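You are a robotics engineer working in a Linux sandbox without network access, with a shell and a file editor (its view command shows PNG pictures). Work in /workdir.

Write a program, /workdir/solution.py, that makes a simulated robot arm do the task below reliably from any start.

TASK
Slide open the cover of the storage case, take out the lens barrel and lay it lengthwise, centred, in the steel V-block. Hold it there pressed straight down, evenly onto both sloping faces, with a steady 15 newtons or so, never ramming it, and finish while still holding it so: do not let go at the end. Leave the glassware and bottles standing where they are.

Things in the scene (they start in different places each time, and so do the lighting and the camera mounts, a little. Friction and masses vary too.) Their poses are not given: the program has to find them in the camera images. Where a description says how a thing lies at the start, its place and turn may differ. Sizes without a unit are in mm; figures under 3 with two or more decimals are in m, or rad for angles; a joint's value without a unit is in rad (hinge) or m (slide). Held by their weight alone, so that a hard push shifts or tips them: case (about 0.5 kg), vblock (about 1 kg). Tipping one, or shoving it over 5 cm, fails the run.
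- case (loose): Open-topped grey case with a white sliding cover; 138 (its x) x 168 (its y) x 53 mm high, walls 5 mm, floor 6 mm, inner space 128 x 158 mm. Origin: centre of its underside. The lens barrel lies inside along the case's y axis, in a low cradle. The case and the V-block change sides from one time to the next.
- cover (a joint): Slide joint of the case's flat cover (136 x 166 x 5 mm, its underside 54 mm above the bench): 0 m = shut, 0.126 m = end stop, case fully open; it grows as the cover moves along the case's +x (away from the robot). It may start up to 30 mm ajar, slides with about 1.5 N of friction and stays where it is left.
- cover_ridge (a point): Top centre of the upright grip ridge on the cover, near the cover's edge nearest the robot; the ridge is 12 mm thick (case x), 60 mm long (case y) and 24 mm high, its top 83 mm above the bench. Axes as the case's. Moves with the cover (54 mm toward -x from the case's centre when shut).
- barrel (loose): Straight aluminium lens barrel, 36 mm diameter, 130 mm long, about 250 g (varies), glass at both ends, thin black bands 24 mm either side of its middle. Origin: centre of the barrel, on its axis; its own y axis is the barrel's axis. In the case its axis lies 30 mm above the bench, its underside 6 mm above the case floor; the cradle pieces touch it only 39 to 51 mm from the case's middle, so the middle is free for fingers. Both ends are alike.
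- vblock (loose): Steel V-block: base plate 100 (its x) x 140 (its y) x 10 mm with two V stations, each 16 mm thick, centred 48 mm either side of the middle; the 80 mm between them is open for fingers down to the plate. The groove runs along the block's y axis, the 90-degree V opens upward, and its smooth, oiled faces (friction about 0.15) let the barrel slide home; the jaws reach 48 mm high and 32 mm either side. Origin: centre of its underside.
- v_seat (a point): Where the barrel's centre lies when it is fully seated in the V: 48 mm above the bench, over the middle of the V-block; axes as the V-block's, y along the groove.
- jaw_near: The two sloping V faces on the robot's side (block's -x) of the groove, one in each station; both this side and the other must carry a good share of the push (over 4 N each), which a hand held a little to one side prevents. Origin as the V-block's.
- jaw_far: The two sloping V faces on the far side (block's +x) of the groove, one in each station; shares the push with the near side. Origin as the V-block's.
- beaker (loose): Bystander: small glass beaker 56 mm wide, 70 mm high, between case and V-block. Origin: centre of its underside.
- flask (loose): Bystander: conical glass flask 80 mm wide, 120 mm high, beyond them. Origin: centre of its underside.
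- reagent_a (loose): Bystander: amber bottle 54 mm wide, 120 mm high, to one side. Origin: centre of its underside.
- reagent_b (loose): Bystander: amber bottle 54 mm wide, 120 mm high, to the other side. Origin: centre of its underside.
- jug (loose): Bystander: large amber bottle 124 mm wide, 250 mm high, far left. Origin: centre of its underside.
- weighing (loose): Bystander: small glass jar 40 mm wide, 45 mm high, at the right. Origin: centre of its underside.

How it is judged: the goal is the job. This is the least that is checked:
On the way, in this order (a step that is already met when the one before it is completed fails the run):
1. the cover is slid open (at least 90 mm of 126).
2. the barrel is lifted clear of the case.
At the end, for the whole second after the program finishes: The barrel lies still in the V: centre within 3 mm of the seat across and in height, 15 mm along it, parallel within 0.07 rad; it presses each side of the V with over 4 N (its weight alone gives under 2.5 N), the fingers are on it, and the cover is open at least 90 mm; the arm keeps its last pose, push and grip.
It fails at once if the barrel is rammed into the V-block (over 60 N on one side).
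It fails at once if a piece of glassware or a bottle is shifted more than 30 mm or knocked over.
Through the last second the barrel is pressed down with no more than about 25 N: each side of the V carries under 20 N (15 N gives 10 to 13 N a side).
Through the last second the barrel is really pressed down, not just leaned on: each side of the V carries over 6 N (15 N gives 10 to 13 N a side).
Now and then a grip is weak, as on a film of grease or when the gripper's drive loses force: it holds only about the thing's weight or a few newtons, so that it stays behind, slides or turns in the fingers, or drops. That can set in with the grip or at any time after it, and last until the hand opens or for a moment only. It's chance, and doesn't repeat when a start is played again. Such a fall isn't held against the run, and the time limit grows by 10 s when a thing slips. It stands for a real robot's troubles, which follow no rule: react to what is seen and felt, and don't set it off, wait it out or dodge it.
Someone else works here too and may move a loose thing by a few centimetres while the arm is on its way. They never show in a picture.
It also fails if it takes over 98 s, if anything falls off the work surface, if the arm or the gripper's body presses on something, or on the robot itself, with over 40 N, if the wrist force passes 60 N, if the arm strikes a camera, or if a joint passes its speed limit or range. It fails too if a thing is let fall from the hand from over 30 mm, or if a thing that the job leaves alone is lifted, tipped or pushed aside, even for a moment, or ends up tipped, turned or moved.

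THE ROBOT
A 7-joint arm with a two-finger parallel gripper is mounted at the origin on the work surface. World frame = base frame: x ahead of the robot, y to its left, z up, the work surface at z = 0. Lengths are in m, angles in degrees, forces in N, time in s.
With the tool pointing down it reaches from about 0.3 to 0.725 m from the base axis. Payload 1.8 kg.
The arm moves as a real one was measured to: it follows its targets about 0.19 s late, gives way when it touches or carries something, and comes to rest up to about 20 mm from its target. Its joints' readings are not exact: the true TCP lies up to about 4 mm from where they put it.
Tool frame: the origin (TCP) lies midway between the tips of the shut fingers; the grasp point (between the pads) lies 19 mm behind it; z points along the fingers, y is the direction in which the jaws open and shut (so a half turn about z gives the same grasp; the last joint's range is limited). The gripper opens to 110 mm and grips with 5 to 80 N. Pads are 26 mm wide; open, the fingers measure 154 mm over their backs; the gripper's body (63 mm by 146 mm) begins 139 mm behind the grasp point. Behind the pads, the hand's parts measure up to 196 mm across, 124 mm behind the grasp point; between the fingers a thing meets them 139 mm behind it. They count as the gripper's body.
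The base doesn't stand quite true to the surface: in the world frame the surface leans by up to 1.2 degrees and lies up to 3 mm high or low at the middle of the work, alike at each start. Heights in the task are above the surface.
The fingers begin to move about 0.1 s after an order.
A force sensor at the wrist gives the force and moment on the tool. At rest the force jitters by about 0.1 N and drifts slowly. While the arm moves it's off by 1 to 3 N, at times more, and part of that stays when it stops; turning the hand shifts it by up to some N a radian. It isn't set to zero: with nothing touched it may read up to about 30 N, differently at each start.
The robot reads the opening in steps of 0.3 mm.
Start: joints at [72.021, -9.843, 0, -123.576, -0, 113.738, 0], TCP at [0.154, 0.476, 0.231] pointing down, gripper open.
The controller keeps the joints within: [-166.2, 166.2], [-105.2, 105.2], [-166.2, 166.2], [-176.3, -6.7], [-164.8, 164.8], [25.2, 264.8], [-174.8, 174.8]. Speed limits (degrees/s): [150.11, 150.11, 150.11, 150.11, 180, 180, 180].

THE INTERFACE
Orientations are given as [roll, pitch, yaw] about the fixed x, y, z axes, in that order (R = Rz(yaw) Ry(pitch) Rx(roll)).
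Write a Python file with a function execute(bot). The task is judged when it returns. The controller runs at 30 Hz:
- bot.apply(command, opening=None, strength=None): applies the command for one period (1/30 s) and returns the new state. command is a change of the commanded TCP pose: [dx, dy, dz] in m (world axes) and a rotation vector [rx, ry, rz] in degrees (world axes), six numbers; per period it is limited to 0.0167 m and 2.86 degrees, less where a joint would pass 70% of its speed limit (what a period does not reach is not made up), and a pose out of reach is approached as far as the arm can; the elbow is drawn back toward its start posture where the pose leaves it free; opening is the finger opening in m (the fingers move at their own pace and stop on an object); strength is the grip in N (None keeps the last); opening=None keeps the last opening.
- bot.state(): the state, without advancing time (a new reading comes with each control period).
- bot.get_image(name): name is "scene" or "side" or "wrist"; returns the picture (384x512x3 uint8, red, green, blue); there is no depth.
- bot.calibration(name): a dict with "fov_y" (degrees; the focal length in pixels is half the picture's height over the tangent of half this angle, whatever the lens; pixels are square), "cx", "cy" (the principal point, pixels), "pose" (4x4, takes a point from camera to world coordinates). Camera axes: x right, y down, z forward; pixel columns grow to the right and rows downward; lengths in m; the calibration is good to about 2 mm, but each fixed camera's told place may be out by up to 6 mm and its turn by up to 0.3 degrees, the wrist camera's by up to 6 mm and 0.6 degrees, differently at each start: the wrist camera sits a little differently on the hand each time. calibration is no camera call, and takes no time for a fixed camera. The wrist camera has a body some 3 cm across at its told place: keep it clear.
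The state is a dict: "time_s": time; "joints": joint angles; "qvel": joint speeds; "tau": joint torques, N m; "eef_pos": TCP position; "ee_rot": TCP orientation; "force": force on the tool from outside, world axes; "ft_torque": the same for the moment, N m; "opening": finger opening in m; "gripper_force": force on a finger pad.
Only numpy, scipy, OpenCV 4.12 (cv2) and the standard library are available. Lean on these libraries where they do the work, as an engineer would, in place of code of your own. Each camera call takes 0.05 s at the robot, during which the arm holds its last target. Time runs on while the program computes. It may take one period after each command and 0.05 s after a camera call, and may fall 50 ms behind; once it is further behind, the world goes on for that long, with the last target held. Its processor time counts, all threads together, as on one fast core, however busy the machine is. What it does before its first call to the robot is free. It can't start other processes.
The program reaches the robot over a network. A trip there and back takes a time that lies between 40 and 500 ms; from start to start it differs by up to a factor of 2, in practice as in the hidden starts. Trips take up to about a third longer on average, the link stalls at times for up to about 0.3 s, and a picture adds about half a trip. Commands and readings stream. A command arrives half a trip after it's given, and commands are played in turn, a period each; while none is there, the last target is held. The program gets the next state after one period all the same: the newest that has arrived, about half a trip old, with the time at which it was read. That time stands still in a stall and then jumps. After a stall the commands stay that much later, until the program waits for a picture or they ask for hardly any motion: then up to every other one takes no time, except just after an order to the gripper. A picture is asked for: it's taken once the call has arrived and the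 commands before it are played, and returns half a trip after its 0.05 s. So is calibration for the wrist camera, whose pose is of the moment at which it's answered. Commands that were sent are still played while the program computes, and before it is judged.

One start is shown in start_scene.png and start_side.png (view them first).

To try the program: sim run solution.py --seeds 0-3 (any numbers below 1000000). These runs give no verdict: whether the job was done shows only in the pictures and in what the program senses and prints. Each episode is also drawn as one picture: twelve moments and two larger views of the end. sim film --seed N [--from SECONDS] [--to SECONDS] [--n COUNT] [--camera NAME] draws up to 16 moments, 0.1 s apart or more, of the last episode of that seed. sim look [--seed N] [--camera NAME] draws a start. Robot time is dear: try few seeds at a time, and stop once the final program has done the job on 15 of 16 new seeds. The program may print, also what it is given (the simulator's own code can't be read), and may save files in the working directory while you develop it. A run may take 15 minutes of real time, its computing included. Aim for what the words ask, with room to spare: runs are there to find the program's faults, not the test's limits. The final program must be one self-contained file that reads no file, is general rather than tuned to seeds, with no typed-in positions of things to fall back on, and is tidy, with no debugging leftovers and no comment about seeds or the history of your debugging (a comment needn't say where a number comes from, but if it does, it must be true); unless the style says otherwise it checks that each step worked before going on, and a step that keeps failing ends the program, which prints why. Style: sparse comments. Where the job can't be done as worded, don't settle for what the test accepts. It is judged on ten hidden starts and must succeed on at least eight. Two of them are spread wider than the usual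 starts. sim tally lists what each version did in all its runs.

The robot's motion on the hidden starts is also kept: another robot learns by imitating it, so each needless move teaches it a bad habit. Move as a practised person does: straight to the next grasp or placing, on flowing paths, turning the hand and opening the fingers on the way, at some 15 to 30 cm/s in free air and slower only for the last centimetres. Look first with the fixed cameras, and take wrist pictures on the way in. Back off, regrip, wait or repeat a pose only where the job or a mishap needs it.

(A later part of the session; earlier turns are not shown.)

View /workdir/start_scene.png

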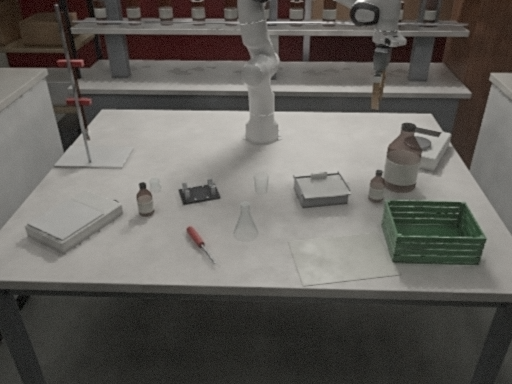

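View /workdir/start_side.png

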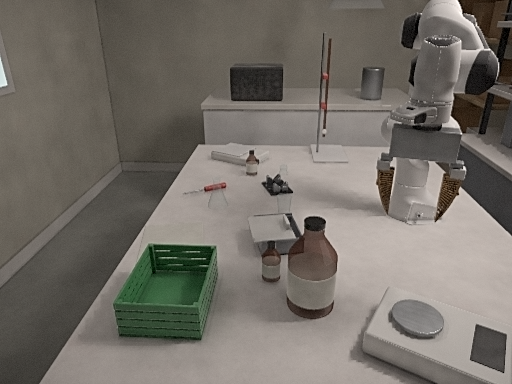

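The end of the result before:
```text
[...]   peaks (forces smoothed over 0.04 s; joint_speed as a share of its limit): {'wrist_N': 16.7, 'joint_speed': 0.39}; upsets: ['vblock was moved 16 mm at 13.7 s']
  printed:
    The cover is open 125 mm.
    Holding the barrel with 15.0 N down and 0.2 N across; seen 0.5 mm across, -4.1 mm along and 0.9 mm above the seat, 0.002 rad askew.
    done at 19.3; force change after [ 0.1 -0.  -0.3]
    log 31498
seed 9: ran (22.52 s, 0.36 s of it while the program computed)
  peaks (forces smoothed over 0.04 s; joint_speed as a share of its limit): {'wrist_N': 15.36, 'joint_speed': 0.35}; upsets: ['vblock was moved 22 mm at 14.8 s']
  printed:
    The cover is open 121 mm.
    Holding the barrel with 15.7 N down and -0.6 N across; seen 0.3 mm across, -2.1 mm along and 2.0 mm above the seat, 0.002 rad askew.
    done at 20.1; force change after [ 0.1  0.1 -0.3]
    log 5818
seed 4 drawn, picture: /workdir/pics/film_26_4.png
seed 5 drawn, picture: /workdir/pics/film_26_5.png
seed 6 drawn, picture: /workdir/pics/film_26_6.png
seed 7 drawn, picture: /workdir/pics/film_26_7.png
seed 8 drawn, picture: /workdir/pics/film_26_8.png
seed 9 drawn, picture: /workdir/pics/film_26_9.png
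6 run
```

```bash
cd /workdir; python3 show.py t 31498 | grep -E "^[0-9]" | tail -42;  python3 show.py t 14469 | grep -E "^[0-9]" | sed -n 70,105p; python3 show.py - 14469 4692 67 92443 31498 5818 | grep -v "^     [12] "
```

View /workdir/v.png

```text
320 12.86 [464.3   6.4 128.   96.1] [  6.2 133.8   9.2] [-0.6 -0.9  9.2] F [ 2.5 -1.5 -1.6] [-2.2 -1.3  0.2] L [0.  0.  2.5] T [3.4 1.4 7.6] 32.7 55
324 12.99 [465.6 -29.6 128.   93.5] [  4.1 128.6   6.1] [-0.1 -0.8  9.1] F [ 0.9 -0.9 -3.5] [-2.6 -1.1  0.3] L [0.  0.  2.5] T [3.2 1.1 7.4] 32.7 55
328 13.12 [466.8 -65.5 128.   90.9] [  2.4 129.2   5.1] [ 0.1 -0.7  9.3] F [ 2.   0.2 -2.6] [-2.  -1.1  0.4] L [0.  0.  2.5] T [3.  0.9 7.2] 32.7 55
332 13.26 [ 468.1 -101.5  128.    88.2] [  1.  127.6   5.4] [ 0.  -0.7  9.2] F [ 0.9  0.7 -2.5] [-1.5 -0.9  0.3] L [0.  0.  2.5] T [2.9 0.7 7.1] 32.7 55
336 13.39 [ 469.3 -137.3  127.9   86. ] [ -0.2 128.1   6. ] [-0.  -0.7  8.9] F [-0.5  0.4 -2.5] [-1.7 -1.5  0.3] L [0.  0.  2.5] T [2.7 0.5 6.9] 32.7 55
340 13.52 [ 470.3 -168.1  124.6   85. ] [ -2.9 125.8   8.9] [-0.1 -0.8  7.4] F [ 2.3 -1.7 -2.4] [-1.8 -1.   0.2] L [0.  0.  2.5] T [2.7 0.3 6.8] 32.7 55
344 13.64 [ 471.  -188.1  114.3   84.9] [ -6.4 113.5  19.4] [-0.3 -1.   5.1] F [ 1.4  0.4 -1.9] [-1.6 -0.3  0.2] L [0.  0.  2.5] T [ 2.7 -0.   6.6] 32.7 55
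348 13.76 [ 471.5 -202.4  101.1   84.9] [-8.8 97.5 34.1] [-0.5 -1.1  2.9] F [ 0.2  1.  -1.6] [-1.4  0.4  0.1] L [0.  0.  2.5] T [ 2.9 -0.4  6.3] 32.7 55
352 13.92 [ 471.8 -211.8   92.2   84.9] [-8.8 64.9 44.4] [-0.8 -0.7  0.7] F [ 0.8  0.3 -1.1] [-2.1  0.5  0.2] L [0.  0.  2.5] T [ 3.4 -1.   5.7] 32.7 55
356 14.04 [ 471.9 -214.1   90.    84.9] [-7.2 38.6 42.6] [-0.7 -0.2  0.1] F [-0.4 -0.8 -1.5] [-3.6  0.2  0.1] L [0.  0.  2.5] T [ 4.2 -1.9  4.8] 32.7 55
360 14.19 [ 471.9 -214.1   90.    84.9] [-5.4 20.9 27.7] [-0.5 -0.6 -0.2] F [ 0.4 -0.4 -1.2] [-1.9 -0.4  0.3] L [0.  0.  2.5] T [ 5.1 -2.9  3.5] 32.7 55
364 14.32 [ 471.9 -214.1   90.    84.9] [-5.8 11.4 11.9] [-0.1 -0.7 -0.2] F [ 1.5  0.1 -2.4] [-1.7 -0.2  0.1] L [0.  0.  2.5] T [ 6.1 -4.2  2. ] 32.7 55
368 14.43 [ 471.9 -214.1   90.    84.9] [-6.4  4.7  2.2] [ 0.2 -0.6 -0.3] F [ 0.5 -1.2 -3.1] [-2.5  0.2  0.2] L [0.  0.  2.5] T [ 7.3 -5.5  1. ] 32.7 55
372 15.12 [ 472.  -214.1   89.9   84.9] [ 0.3  0.8 -1.4] [ 0.3 -0.2 -0.1] F [ 0.3 -0.1 -2.4] [-1.2 -0.4  0.1] L [0.  0.  2.5] T [ 7.6 -5.9  1. ] 32.7 55
376 15.24 [ 474.  -213.4   86.5   84.8] [-1.6  0.   1.7] [ 0.3 -0.2 -0. ] F [ 0.2 -0.1 -2.1] [-1.2 -0.3  0.2] L [0.  0.  2.5] T [ 7.6 -6.   1.1] 32.7 55
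380 15.39 [ 479.7 -211.5   76.3   84.6] [-7.  -1.7 11.9] [ 0.3 -0.2  0.2] F [ 0.1  0.1 -2.1] [-1.  -0.2  0.2] L [0.  0.  2.5] T [ 7.7 -6.1  1.1] 32.7 55
384 15.51 [ 484.8 -209.7   63.3   84.3] [-10.9  -3.3  24.1] [ 0.1 -0.2  0.6] F [-0.2  0.2 -1.2] [-1.   0.2  0. ] L [0.  0.  2.5] T [ 7.8 -6.2  1.1] 32.7 55
388 15.66 [ 486.2 -209.3   51.5   84. ] [-7.  -3.5 30.6] [-0.1 -0.   0.9] F [ 0.5 -0.  -1.1] [-1.2  0.2  0.1] L [0.  0.  2.5] T [ 7.6 -6.2  0.9] 32.7 55
392 15.79 [ 486.2 -209.3   43.3   83.8] [-0.2 -2.1 27.4] [-0.1  0.2  1. ] F [ 0.8 -0.6 -1.9] [-0.8 -0.8  0.3] L [0.  0.  2.5] T [ 7.1 -6.1  0.7] 32.7 55
396 15.93 [ 486.2 -209.3   38.5   83.5] [ 2.8 -0.7 16.9] [0.  0.2 1. ] F [ 1.1 -0.1 -2.3] [-0.4 -0.6  0.2] L [0.  0.  2.5] T [ 6.5 -5.9  0.6] 32.7 55
400 16.06 [ 486.2 -209.3   34.6   83.4] [ 2.9 -1.   8.3] [0.3 0.3 0.8] F [ 0.4 -0.2 -2.6] [-0.7 -0.5  0.2] L [0.  0.  2.5] T [ 5.9 -5.8  0.5] 32.7 55
404 16.19 [ 486.2 -209.3   31.5   83.4] [ 2.4 -2.2  4.6] [0.4 0.3 0.5] F [ 0.7  0.1 -2.8] [-1.  -0.4  0.2] L [0.  0.  2.5] T [ 5.3 -5.5  0.5] 32.7 55
408 16.32 [ 486.2 -209.3   30.4   83.4] [ 2.5 -2.9  3.1] [0.4 0.2 0.2] F [ 0.3 -0.4 -2.1] [-1.  -0.4  0.2] L [0.  0.  2.5] T [ 4.8 -5.   0.4] 32.7 55
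412 16.46 [ 488.5 -212.2   32.1   83.4] [-0.4  0.1 -0.4] [0.3 0.2 0.1] F [-0.6  0.5 -1. ] [-0.9  2.3 -0.3] L [0.  0.  2.5] T [ 4.4 -4.6  0.5] 32.7 55
416 16.59 [ 488.5 -212.2   32.1   83.4] [-1.5  0.2 -1.4] [ 0.4  0.1 -0.1] F [-1.1 -0.1  0.1] [-0.8  4.  -0. ] L [-1.3  0.3 -0.5] T [ 4.4 -4.6  0.5] 32.7 55
420 16.73 [ 488.5 -212.2   32.1   83.4] [-1.9  0.2 -1.9] [ 0.4 -0.  -0.1] F [-0.8  0.7  0. ] [ 0.7  4.3 -0.2] L [-1.8  0.4 -3.4] T [ 4.4 -4.6  0.5] 32.7 55
424 16.83 [ 488.5 -212.2   32.1   83.4] [-2.1 -0.1 -2. ] [ 0.4 -0.1 -0.2] F [-0.2  0.1 -1.2] [-0.6  1.5 -0.1] L [-1.8  0.7 -6.3] T [ 4.4 -4.6  0.5] 32.7 55
428 16.99 [ 488.5 -212.2   32.1   83.4] [-3.1 -0.  -2.9] [ 0.5 -0.2 -0.3] F [ 0.4 -0.3  2.4] [-2.4 -0.4  1.1] L [-1.2  0.6 -9.2] T [ 4.4 -4.6  0.5] 32.7 55
432 17.12 [ 488.5 -212.2   32.1   83.4] [-3.2  0.1 -3.1] [ 0.5 -0.2 -0.2] F [0.2 0.1 4.3] [-1.9  0.3  1.2] L [ -1.5   0.5 -12.1] T [ 4.4 -4.6  0.5] 32.7 55
436 17.24 [ 488.5 -212.2   32.1   83.4] [-3.3  0.2 -3.2] [ 0.5 -0.2 -0.1] F [ 0.2 -0.2  6.1] [-2.2  0.2  1.5] L [ -1.6   0.6 -15. ] T [ 4.4 -4.6  0.5] 32.7 55
440 17.39 [ 488.5 -212.2   32.1   83.4] [-3.5  0.3 -3.4] [ 0.5 -0.1  0. ] F [ 0.3 -0.1  9.1] [-2.   0.4  1.1] L [ -1.6   0.6 -15. ] T [ 4.4 -4.6  0.5] 32.7 55
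444 17.52 [ 488.5 -212.2   32.1   83.4] [-3.6  0.3 -3.5] [ 0.6 -0.1  0.1] F [ 0.2 -0.  11.8] [-1.6  0.5  0.9] L [ -1.6   0.7 -15. ] T [ 4.4 -4.6  0.5] 32.7 55
448 17.60 [ 488.5 -212.2   32.1   83.4] [-3.6  0.3 -3.6] [ 0.6 -0.1  0.1] F [ 0.1  0.1 13.3] [-1.3  0.9  0.7] L [ -1.9   0.8 -15. ] T [ 4.4 -4.6  0.5] 32.7 55
452 17.79 [ 488.5 -212.2   32.1   83.4] [-3.7  0.3 -3.7] [ 0.6 -0.1  0.1] F [-0.2  0.3 16.4] [-0.7  2.1  0.7] L [ -2.    0.8 -15. ] T [ 4.4 -4.6  0.5] 32.7 55
456 17.90 [ 488.5 -212.2   32.1   83.4] [-3.7  0.4 -3.7] [ 0.6 -0.1  0.1] F [-0.2  0.3 16.7] [-0.6  2.2  0.6] L [ -2.3   1.  -14. ] T [ 4.4 -4.6  0.5] 32.7 55
460 18.04 [ 488.5 -212.2   32.1   83.4] [-3.7  0.4 -3.7] [ 0.6 -0.1  0.1] F [-0.2  0.3 16.7] [-0.7  1.8  0.6] L [ -2.4   1.1 -13.6] T [ 4.4 -4.6  0.5] 32.7 55
464 18.18 [ 488.5 -212.2   32.1   83.4] [-3.7  0.4 -3.7] [ 0.6 -0.1  0.1] F [ 0.   0.2 16.4] [-0.9  1.4  0.7] L [ -2.6   1.1 -13.3] T [ 4.4 -4.6  0.5] 32.7 55
468 18.32 [ 488.5 -212.2   32.1   83.4] [-3.7  0.4 -3.7] [ 0.6 -0.1  0.1] F [ 0.3  0.1 15.6] [-1.1  0.7  0.5] L [ -2.5   1.2 -13.4] T [ 4.4 -4.6  0.5] 32.7 55
472 18.46 [ 488.5 -212.2   32.1   83.4] [-3.7  0.4 -3.7] [ 0.6 -0.1  0.1] F [ 0.4  0.1 15.2] [-1.2  0.2  0.5] L [ -2.5   1.2 -13.4] T [ 4.4 -4.6  0.5] 32.7 55
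476 18.58 [ 488.5 -212.2   32.1   83.4] [-3.7  0.4 -3.7] [ 0.6 -0.1  0.1] F [ 0.5  0.1 15. ] [-1.5 -0.3  0.4] L [ -2.4   1.3 -13.5] T [ 4.4 -4.6  0.5] 32.7 55
480 19.14 [ 488.5 -212.2   32.1   83.4] [-3.7  0.4 -3.7] [ 0.6 -0.1  0.1] F [ 0.8 -0.2 14.8] [-2.  -1.   0.2] L [ -2.2   1.3 -13.5] T [ 4.4 -4.6  0.5] 32.7 55
484 19.28 [ 488.5 -212.2   32.1   83.4] [-3.7  0.4 -3.7] [ 0.6 -0.1  0.1] F [ 0.8 -0.1 14.8] [-2.1 -1.   0.3] L [ -2.1   1.4 -13.5] T [ 4.4 -4.6  0.5] 32.7 55
276 11.47 [579.7 265.3  16.7  65.4] [-2.3 -3.3 -2.6] [ 0.   0.2 -0.4] F [ 0.1  0.2 -0.4] [ 0.2 -0.1  0.1] L [0. 0. 0.] T [ 4.9 -1.7  2.1] 52.9 0
280 11.58 [579.7 265.3  16.7  65.4] [-1.9 -3.2 -2.6] [-0.   0.2 -0.4] F [-0.1  0.2 -0.1] [ 0.1 -0.1 -0.1] L [0. 0. 0.] T [ 5.3 -1.   2.6] 52.9 0
284 11.73 [579.7 265.3  16.7  65.4] [-1.6 -3.  -2.5] [-0.1  0.1 -0.4] F [0.1 0.3 0.1] [ 0.1 -0.2 -0.1] L [0. 0. 0.] T [ 5.7 -0.4  3.1] 52.9 0
288 11.87 [579.7 265.3  16.7  65.4] [-1.2 -2.8 -2.2] [-0.1  0.1 -0.4] F [-0.   0.1  0.1] [ 0.1 -0.2 -0.1] L [0. 0. 0.] T [5.9 0.  3.4] 52.9 0
292 12.00 [579.7 265.3  16.7  65.4] [-0.5 -2.5 -1.6] [-0.1  0.  -0.4] F [ 0.2 -0.   0.1] [-0.  -0.2 -0.1] L [0. 0. 0.] T [5.9 0.  3.4] 52.9 0
296 12.12 [579.7 265.3  16.7  65.4] [ 0.2 -2.2 -1. ] [-0.2 -0.  -0.4] F [ 0.1  0.3 -0.1] [ 0.1  0.  -0. ] L [0. 0. 0.] T [5.9 0.  3.4] 52.9 0
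300 12.24 [579.7 265.3  16.7  65.4] [ 0.5 -1.8 -0.8] [-0.2 -0.1 -0.4] F [ 0.1  0.3 -0.5] [-1.  -0.  -0.1] L [0. 0. 0.] T [5.9 0.  3.4] 32.7 55
304 12.40 [579.7 265.3  17.6  65.4] [ 0.5 -1.7 -1.6] [-0.2 -0.1 -0.4] F [-0.2  0.1 -0.7] [-0.2  1.1 -0.1] L [0.  0.  2.5] T [5.8 0.4 3.6] 32.7 55
308 12.53 [579.7 265.3  20.7  65.4] [ 0.5 -1.7 -4.7] [-0.2 -0.1 -0.4] F [-0.4  0.2 -0.3] [-0.1  1.6  0.1] L [0.  0.  2.5] T [5.7 0.7 3.7] 34.4 7
312 12.67 [579.7 265.3  19.6  65.4] [ 0.7 -1.5 -3.4] [-0.3 -0.1 -0.4] F [-1.   0.1 -0.7] [-0.5  3.8  0.1] L [0.  0.  2.5] T [5.6 1.1 3.9] 34.4 7
316 12.80 [579.7 265.3  17.5  65.4] [ 1.6 -0.   1. ] [-0.3 -0.2 -0.3] F [-1.   0.1 -0.8] [ 0.5  3.6 -0. ] L [0.  0.  2.5] T [5.4 1.3 3.9] 34.4 7
320 12.92 [579.7 265.3  16.7  65.4] [2.2 1.2 4. ] [-0.3 -0.3 -0.2] F [-1.4  0.2 -0.2] [0.7 4.5 0. ] L [0.  0.  2.5] T [5.1 1.2 3.9] 34.4 7
324 13.07 [579.7 265.3  16.7  65.4] [2.2 1.6 4.4] [-0.4 -0.3 -0.2] F [-1.1 -0.  -0.1] [-0.3  3.4  0.1] L [0. 0. 0.] T [4.6 0.9 3.9] 34.4 7
328 13.20 [579.7 265.3  16.7  65.4] [2.2 1.6 4.3] [-0.4 -0.3 -0.2] F [-1.   0.1 -0. ] [-0.4  3.5  0. ] L [0. 0. 0.] T [4.2 0.6 3.5] 34.4 7
332 13.30 [579.7 265.3  16.7  65.4] [2.2 1.5 4.3] [-0.4 -0.3 -0.2] F [-0.3  0.3  0. ] [0.  0.2 0. ] L [0. 0. 0.] T [3.7 0.3 2.8] 37.4 0
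336 13.43 [579.7 265.3  16.7  65.4] [2.1 1.4 4.1] [-0.3 -0.3 -0.2] F [0.  0.3 0.2] [ 0.   0.1 -0.1] L [0. 0. 0.] T [3.6 0.2 2.6] 51.9 0
340 13.57 [579.7 265.3  16.7  65.4] [1.7 1.1 3. ] [-0.3 -0.2 -0.2] F [ 0.   0.3 -0.2] [0.  0.  0.1] L [0. 0. 0.] T [3.6 0.2 2.6] 52.9 0
344 13.73 [579.7 265.3  16.7  65.4] [1.1 0.7 1.5] [-0.2 -0.1 -0.2] F [-0.1  0.2 -0. ] [-0. -0.  0.] L [0. 0. 0.] T [3.6 0.2 2.6] 41.5 0
348 13.86 [579.7 265.3  16.8  65.4] [1.  0.6 1.2] [-0.2 -0.1 -0.2] F [0.4 0.5 0.8] [ 1.5 -0.8  0. ] L [0.  0.  2.5] T [3.5 0.1 2.4] 30.7 55
352 14.00 [579.7 265.3  20.7  65.4] [ 1.   0.6 -2.7] [-0.2 -0.1 -0.2] F [0.3 0.6 0.9] [ 1.2 -1.   0.1] L [0.  0.  2.5] T [ 3.3 -0.   2.3] 30.7 55
356 14.12 [579.7 265.3  37.6  65.4] [  1.    0.6 -19.6] [-0.2 -0.1 -0.2] F [0.2 0.6 0.6] [ 1.  -0.6  0.1] L [0.  0.  2.5] T [ 3.1 -0.1  2.3] 30.7 55
360 14.25 [579.7 265.3  63.4  65.4] [  1.2   0.7 -45.2] [-0.2 -0.1 -0.2] F [-0.3  0.1 -1.2] [-0.4  1.5 -0.1] L [0.  0.  2.5] T [ 2.9 -0.2  2.2] 30.7 55
364 14.40 [579.7 265.1  90.   65.4] [  0.6   0.7 -67.9] [ 0.   0.1 -0.2] F [ 0.3 -0.6 -4. ] [-0.2  0.5 -0. ] L [0.  0.  2.5] T [ 2.7 -0.4  2.2] 30.7 55
368 14.53 [578.6 258.6 113.6  65.6] [  3.5   8.3 -73.5] [ 0.2  0.3 -0.4] F [ 0.3 -0.6 -2.7] [ 0.2 -0.1 -0.1] L [0.  0.  2.5] T [ 2.5 -0.5  2.1] 30.7 55
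372 14.66 [574.8 235.3 125.9  66.2] [ 10.2  33.1 -58.1] [ 0.2  0.2 -0.9] F [ 0.9  0.3 -2.1] [ 0.3 -0.8 -0.1] L [0.  0.  2.5] T [ 1.9 -0.9  1.9] 30.7 55
376 14.77 [569.2 201.2 128.   67. ] [ 16.8  67.1 -34.1] [ 0.1  0.  -1.5] F [ 1.   0.2 -1.9] [ 1.4 -0.7 -0.1] L [0.  0.  2.5] T [ 1.4 -1.2  2. ] 30.7 55
380 14.93 [563.3 165.6 128.   67.8] [21.3 90.7 -3.2] [-0.1 -0.3 -1.2] F [-0.8  2.3 -0.8] [ 3.1  0.9 -0. ] L [0.  0.  2.5] T [ 1.  -1.4  1.9] 30.7 55
384 15.06 [557.5 130.1 128.   68.7] [25.3 99.1  5.5] [-0.1 -0.3 -1.2] F [-0.   1.7 -1.3] [ 2.5 -0.5 -0.1] L [0.  0.  2.5] T [ 0.8 -1.5  1.7] 30.7 55
388 15.18 [551.7  94.6 128.   69.5] [25.6 97.9  4.2] [ 0.3  0.3 -1.4] F [ 0.5  0.5 -3.8] [-0.2 -0.3 -0.1] L [0.  0.  2.5] T [ 0.6 -1.5  1.6] 30.7 55
392 15.32 [545.8  59.1 128.   70.3] [23.7 87.5 -0.3] [ 0.7  0.6 -1.5] F [ 1.6 -0.5 -3.4] [-0.7 -0.8 -0.1] L [0.  0.  2.5] T [ 0.4 -1.5  1.5] 30.7 55
396 15.47 [540.   23.5 128.   71.1] [21.7 84.3 -2.4] [ 0.9  0.7 -1.5] F [-0.8  0.4 -2. ] [-0.1 -0.7 -0.1] L [0.  0.  2.5] T [ 0.2 -1.4  1.5] 30.7 55
400 15.59 [534.2 -12.  128.   72. ] [20.4 87.2 -2.3] [ 1.   0.7 -1.6] F [ 0.4  0.4 -2.3] [-0.  -0.7 -0. ] L [0.  0.  2.5] T [-0.  -1.3  1.6] 30.7 55
404 15.71 [528.3 -47.5 128.   72.8] [19.7 92.3 -1.7] [ 1.   0.5 -1.7] F [-0.  -0.9 -2.1] [-0.  -0.6 -0. ] L [0.  0.  2.5] T [-0.2 -1.3  1.7] 30.7 55
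408 15.87 [522.5 -83.  128.   73.6] [16.9 86.2 -1. ] [ 1.   0.3 -1.6] F [ 1.1 -0.8 -1.9] [-0.3 -0.5  0.1] L [0.  0.  2.5] T [-0.3 -1.3  1.7] 30.7 55
412 15.97 [ 516.7 -118.6  128.    74.5] [17.  93.  -0.8] [ 1.   0.2 -1.8] F [-0.1  0.  -2.5] [-0.3 -0.3 -0.1] L [0.  0.  2.5] T [-0.3 -1.2  1.7] 30.7 55
416 16.13 [ 510.8 -154.1  128.    75.1] [14.7 86.7 -0.8] [ 0.8 -0.  -1.5] F [ 0.4 -0.  -3. ] [-0.5 -0.3  0.1] L [0.  0.  2.5] T [-0.4 -1.2  1.7] 30.7 55
== 14469
  fingers [ 2.4 -0.2  2.9 -0.4  0.2 -0.2  0. ] 0.64
 view 3 t 3.89 tick 70 tcp [546.4 281.6 134.6] err [ 1.4  5.3 -3.4] [179.9  -0.4  66.2] qv 2.6
     3 case_model [576.3 263.2   0.9 -24.7   0.1  -0.1  23.5] 0.55  0.04s
 view 4 t 10.00 tick 238 tcp [572.4 267.4  87.2] err [-4.1  4.2 -3.9] [-179.7    0.3   65.5] qv 3.6
     4 case_model [576.1 259.1   0.4 -24.8   0.2  -0.1 126.3] 0.45  0.15s
     4 barrel_model [579.7 265.3  32.7 -24.6   0.4   0.    0. ] 0.68  0.02s
 view 5 t 17.46 tick 447 tcp [ 493.7 -235.4   86.7] err [-3.   4.8 -3.3] [-179.7   -0.2   76.4] qv 4.4
     5 barrel_model [ 493.8 -235.1  100.7  -13.5    0.8    0.     0. ] 0.58  0.02s
     5 block_model [ 496.6 -240.9   -0.6  -15.3   -0.    -0.     0. ] 0.68  0.02s
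 view 6 t 22.00 tick 572 tcp [ 493.4 -240.7   32.5] err [-4.5  2.2 -4.9] [-179.1    0.1   74. ] qv 0.8
     6 barrel_model [ 493.4 -240.6   45.8  -15.8    0.3    0.     0. ] 0.68  0.03s
     6 block_model [ 493.3 -240.2   -2.3  -15.9   -0.    -0.     0. ] 0.63  0.03s
== 4692
  fingers [ 5.7  1.2  1.   0.1 -0.  -0.2  0. ] 0.66
 view 3 t 5.34 tick 110 tcp [ 515.1 -259.6  131.3] err [ 4.1  2.3 -6.7] [179.7   0.2  72.6] qv 9.0
     3 case_model [ 538.7 -269.1   -1.5  -18.8    0.     0.1   28.8] 0.65  0.05s
 view 4 t 11.74 tick 288 tcp [ 535.6 -267.1   88.1] err [-3.   2.  -0.4] [-179.5   -0.1   71.3] qv 2.3
     4 case_model [ 537.6 -268.    -2.   -19.     0.1    0.1  120.5] 0.59  0.09s
     4 barrel_model [ 538.4 -265.1   30.3  -19.1    0.9    0.     0. ] 0.61  0.02s
 view 5 t 17.18 tick 436 tcp [591.5 207.9  89.2] err [ 2.4 -5.4 -0.8] [179.9   0.3  69.9] qv 2.4
     5 barrel_model [592.  208.4 105.7 -19.9   0.9   0.    0. ] 0.72  0.03s
     5 block_model [592.7 215.8   0.4 -21.6   0.   -0.    0. ] 0.75  0.04s
 view 6 t 20.66 tick 529 tcp [589.8 216.7  33.2] err [-1.4  0.9 -3.6] [-179.7    0.    68.3] qv 0.8
     6 barrel_model [590.2 217.   49.6 -21.6   0.9   0.    0. ] 0.75  0.03s
     6 block_model [589.6 216.3  -0.1 -21.6   0.   -0.    0. ] 0.71  0.04s
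== 67
  fingers [ 0.6  1.6 -6.2 -0.1  0.2 -0.3  0. ] 0.66
 view 3 t 3.20 tick 55 tcp [364.7 249.6 135.7] err [-4.6 -1.6 -2.3] [-179.7   -0.2  114.9] qv 6.8
     3 case_model [396.1 266.3   2.   24.6   0.1  -0.1  28.8] 0.64  0.05s
 view 4 t 8.71 tick 209 tcp [394.3 265.7  90.6] err [-1.7 -0.7 -1.5] [-179.5   -0.2  114.9] qv 1.2
     4 case_model [398.  263.9   2.9  24.1   0.3  -0.4 122.3] 0.59  0.14s
     4 barrel_model [400.8 257.3  32.5  24.3   0.9   0.    0. ] 0.70  0.02s
 view 5 t 14.90 tick 372 tcp [ 628.4 -288.9   88.1] err [ 5.2  5.2 -1.9] [179.8  -0.4  83.5] qv 1.0
     5 barrel_model [ 628.3 -287.5  104.4   -6.2    1.1    0.     0. ] 0.62  0.06s
     5 block_model [ 627.7 -297.4   -1.7   -8.    -0.    -0.     0. ] 0.73  0.08s
 view 6 t 19.24 tick 488 tcp [ 624.3 -297.4   27.6] err [-1.9  1.6 -6.8] [-179.4    0.1   81.6] qv 0.8
     6 barrel_model [ 624.7 -295.2   45.5   -8.3    0.7    0.     0. ] 0.72  0.04s
     6 block_model [ 624.4 -295.5   -4.2   -8.3   -0.1   -0.     0. ] 0.73  0.05s
== 92443
  fingers [ 0.4 -1.7 -2.4 -0.3 -0.1 -0.2  0. ] 0.63
 view 3 t 4.66 tick 92 tcp [445.5 -83.5 136.3] err [-3.5  4.  -1.7] [-179.4   -0.1   96.5] qv 10.4
     3 case_model [487.3 -91.1   0.6   5.7   0.    0.1  13.3] 0.57  0.05s
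 view 4 t 10.34 tick 252 tcp [486.4 -88.9  88.9] err [-0.8  2.1 -1.7] [-179.6   -0.2   95.6] qv 1.6
     4 case_model [487.4 -90.7   0.7   5.9  -0.1  -0.   54.3] 0.40  0.12s
     4 barrel_model [487.8 -92.8  32.8   5.8   0.9   0.    0. ] 0.75  0.02s
 view 5 t 15.33 tick 382 tcp [568.8 135.3  88.8] err [ 4.8  4.9 -1.2] [-179.8   -0.   105.1] qv 1.9
     5 barrel_model [568.9 136.2 104.4  15.2   1.2   0.    0. ] 0.62  0.05s
     5 block_model [563.4 122.2  -1.6  14.2  -0.   -0.    0. ] 0.75  0.05s
 view 6 t 19.07 tick 481 tcp [563.  121.2  34.2] err [-0.4 -0.2 -1. ] [-179.9    0.3  104.2] qv 0.4
     6 barrel_model [563.  122.1  49.7  14.2   0.8   0.    0. ] 0.74  0.02s
     6 block_model [562.5 122.4  -1.   14.3  -0.   -0.    0. ] 0.74  0.04s
== 31498
  fingers [-0.3 -1.9 -2.4  0.2 -0.2 -0.2  0. ] 0.70
 view 3 t 3.73 tick 65 tcp [398.4 206.5 133.5] err [-4.6 -2.9 -4.5] [-179.8   -0.1  113.4] qv 6.6
     3 case_model [456.1 226.5   2.3  22.2   0.1  -0.1   5. ] 0.59  0.05s
 view 4 t 9.38 tick 223 tcp [454.2 225.9  90.4] err [-1.9 -0.7 -2.1] [-179.5   -0.1  112.4] qv 1.0
     4 case_model [455.6 227.9   2.8  22.1   0.3  -0.4 124.6] 0.50  0.14s
     4 barrel_model [456.9 223.9  32.4  22.4   0.1   0.    0. ] 0.72  0.02s
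 view 5 t 14.96 tick 370 tcp [ 472.1 -212.3   89.5] err [ 0.1  1.8 -0.5] [-179.8   -0.3   84.8] qv 5.2
     5 barrel_model [ 472.5 -210.1  107.3   -4.9    1.1    0.     0. ] 0.64  0.03s
     5 block_model [ 486.6 -207.    -0.8   -6.3   -0.     0.     0. ] 0.74  0.04s
 view 6 t 19.00 tick 478 tcp [ 484.8 -211.8   28.4] err [-3.7  0.4 -3.7] [-179.4   -0.1   83.6] qv 1.3
     6 barrel_model [ 485.5 -209.2   47.1   -6.3    0.5    0.     0. ] 0.72  0.02s
     6 block_model [ 485.4 -205.1   -1.8   -6.4   -0.1   -0.     0. ] 0.73  0.04s
== 5818
  fingers [ 1.4  2.3 -2.5 -0.  -0.1 -0.   0. ] 0.61
 view 3 t 5.07 tick 113 tcp [ 560.  -273.2  130.8] err [ 1.4  3.3 -7.2] [-179.8   -0.1  113.5] qv 10.6
     3 case_model [ 581.6 -273.6   -2.5   22.3    0.1   -0.    24.9] 0.52  0.06s
 view 4 t 10.93 tick 279 tcp [ 581.1 -272.    85.1] err [-0.5  1.5 -2.2] [-179.7   -0.5  112.2] qv 1.9
     4 case_model [ 582.  -270.5   -0.9   22.4    0.1   -0.    64.5] 0.39  0.15s
     4 barrel_model [ 581.8 -270.1   29.8   22.4    0.8    0.     0. ] 0.48  0.02s
 view 5 t 16.02 tick 417 tcp [585.9 135.6  87.4] err [-2.  -6.1 -2.6] [-179.9    0.3  108.3] qv 1.9
     5 barrel_model [587.5 132.8 105.8  18.4   0.8   0.    0. ] 0.66  0.03s
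     5 block_model [570.  122.6   0.6  18.6  -0.    0.    0. ] 0.70  0.04s
 view 6 t 19.82 tick 523 tcp [566.4 126.   32. ] err [-1.9 -0.3 -3.5] [-179.7    0.   108.7] qv 0.8
     6 barrel_model [567.9 122.6  50.   18.8   0.6   0.    0. ] 0.60  0.03s
     6 block_model [567.  124.5   0.   18.7  -0.   -0.    0. ] 0.72  0.03s
```

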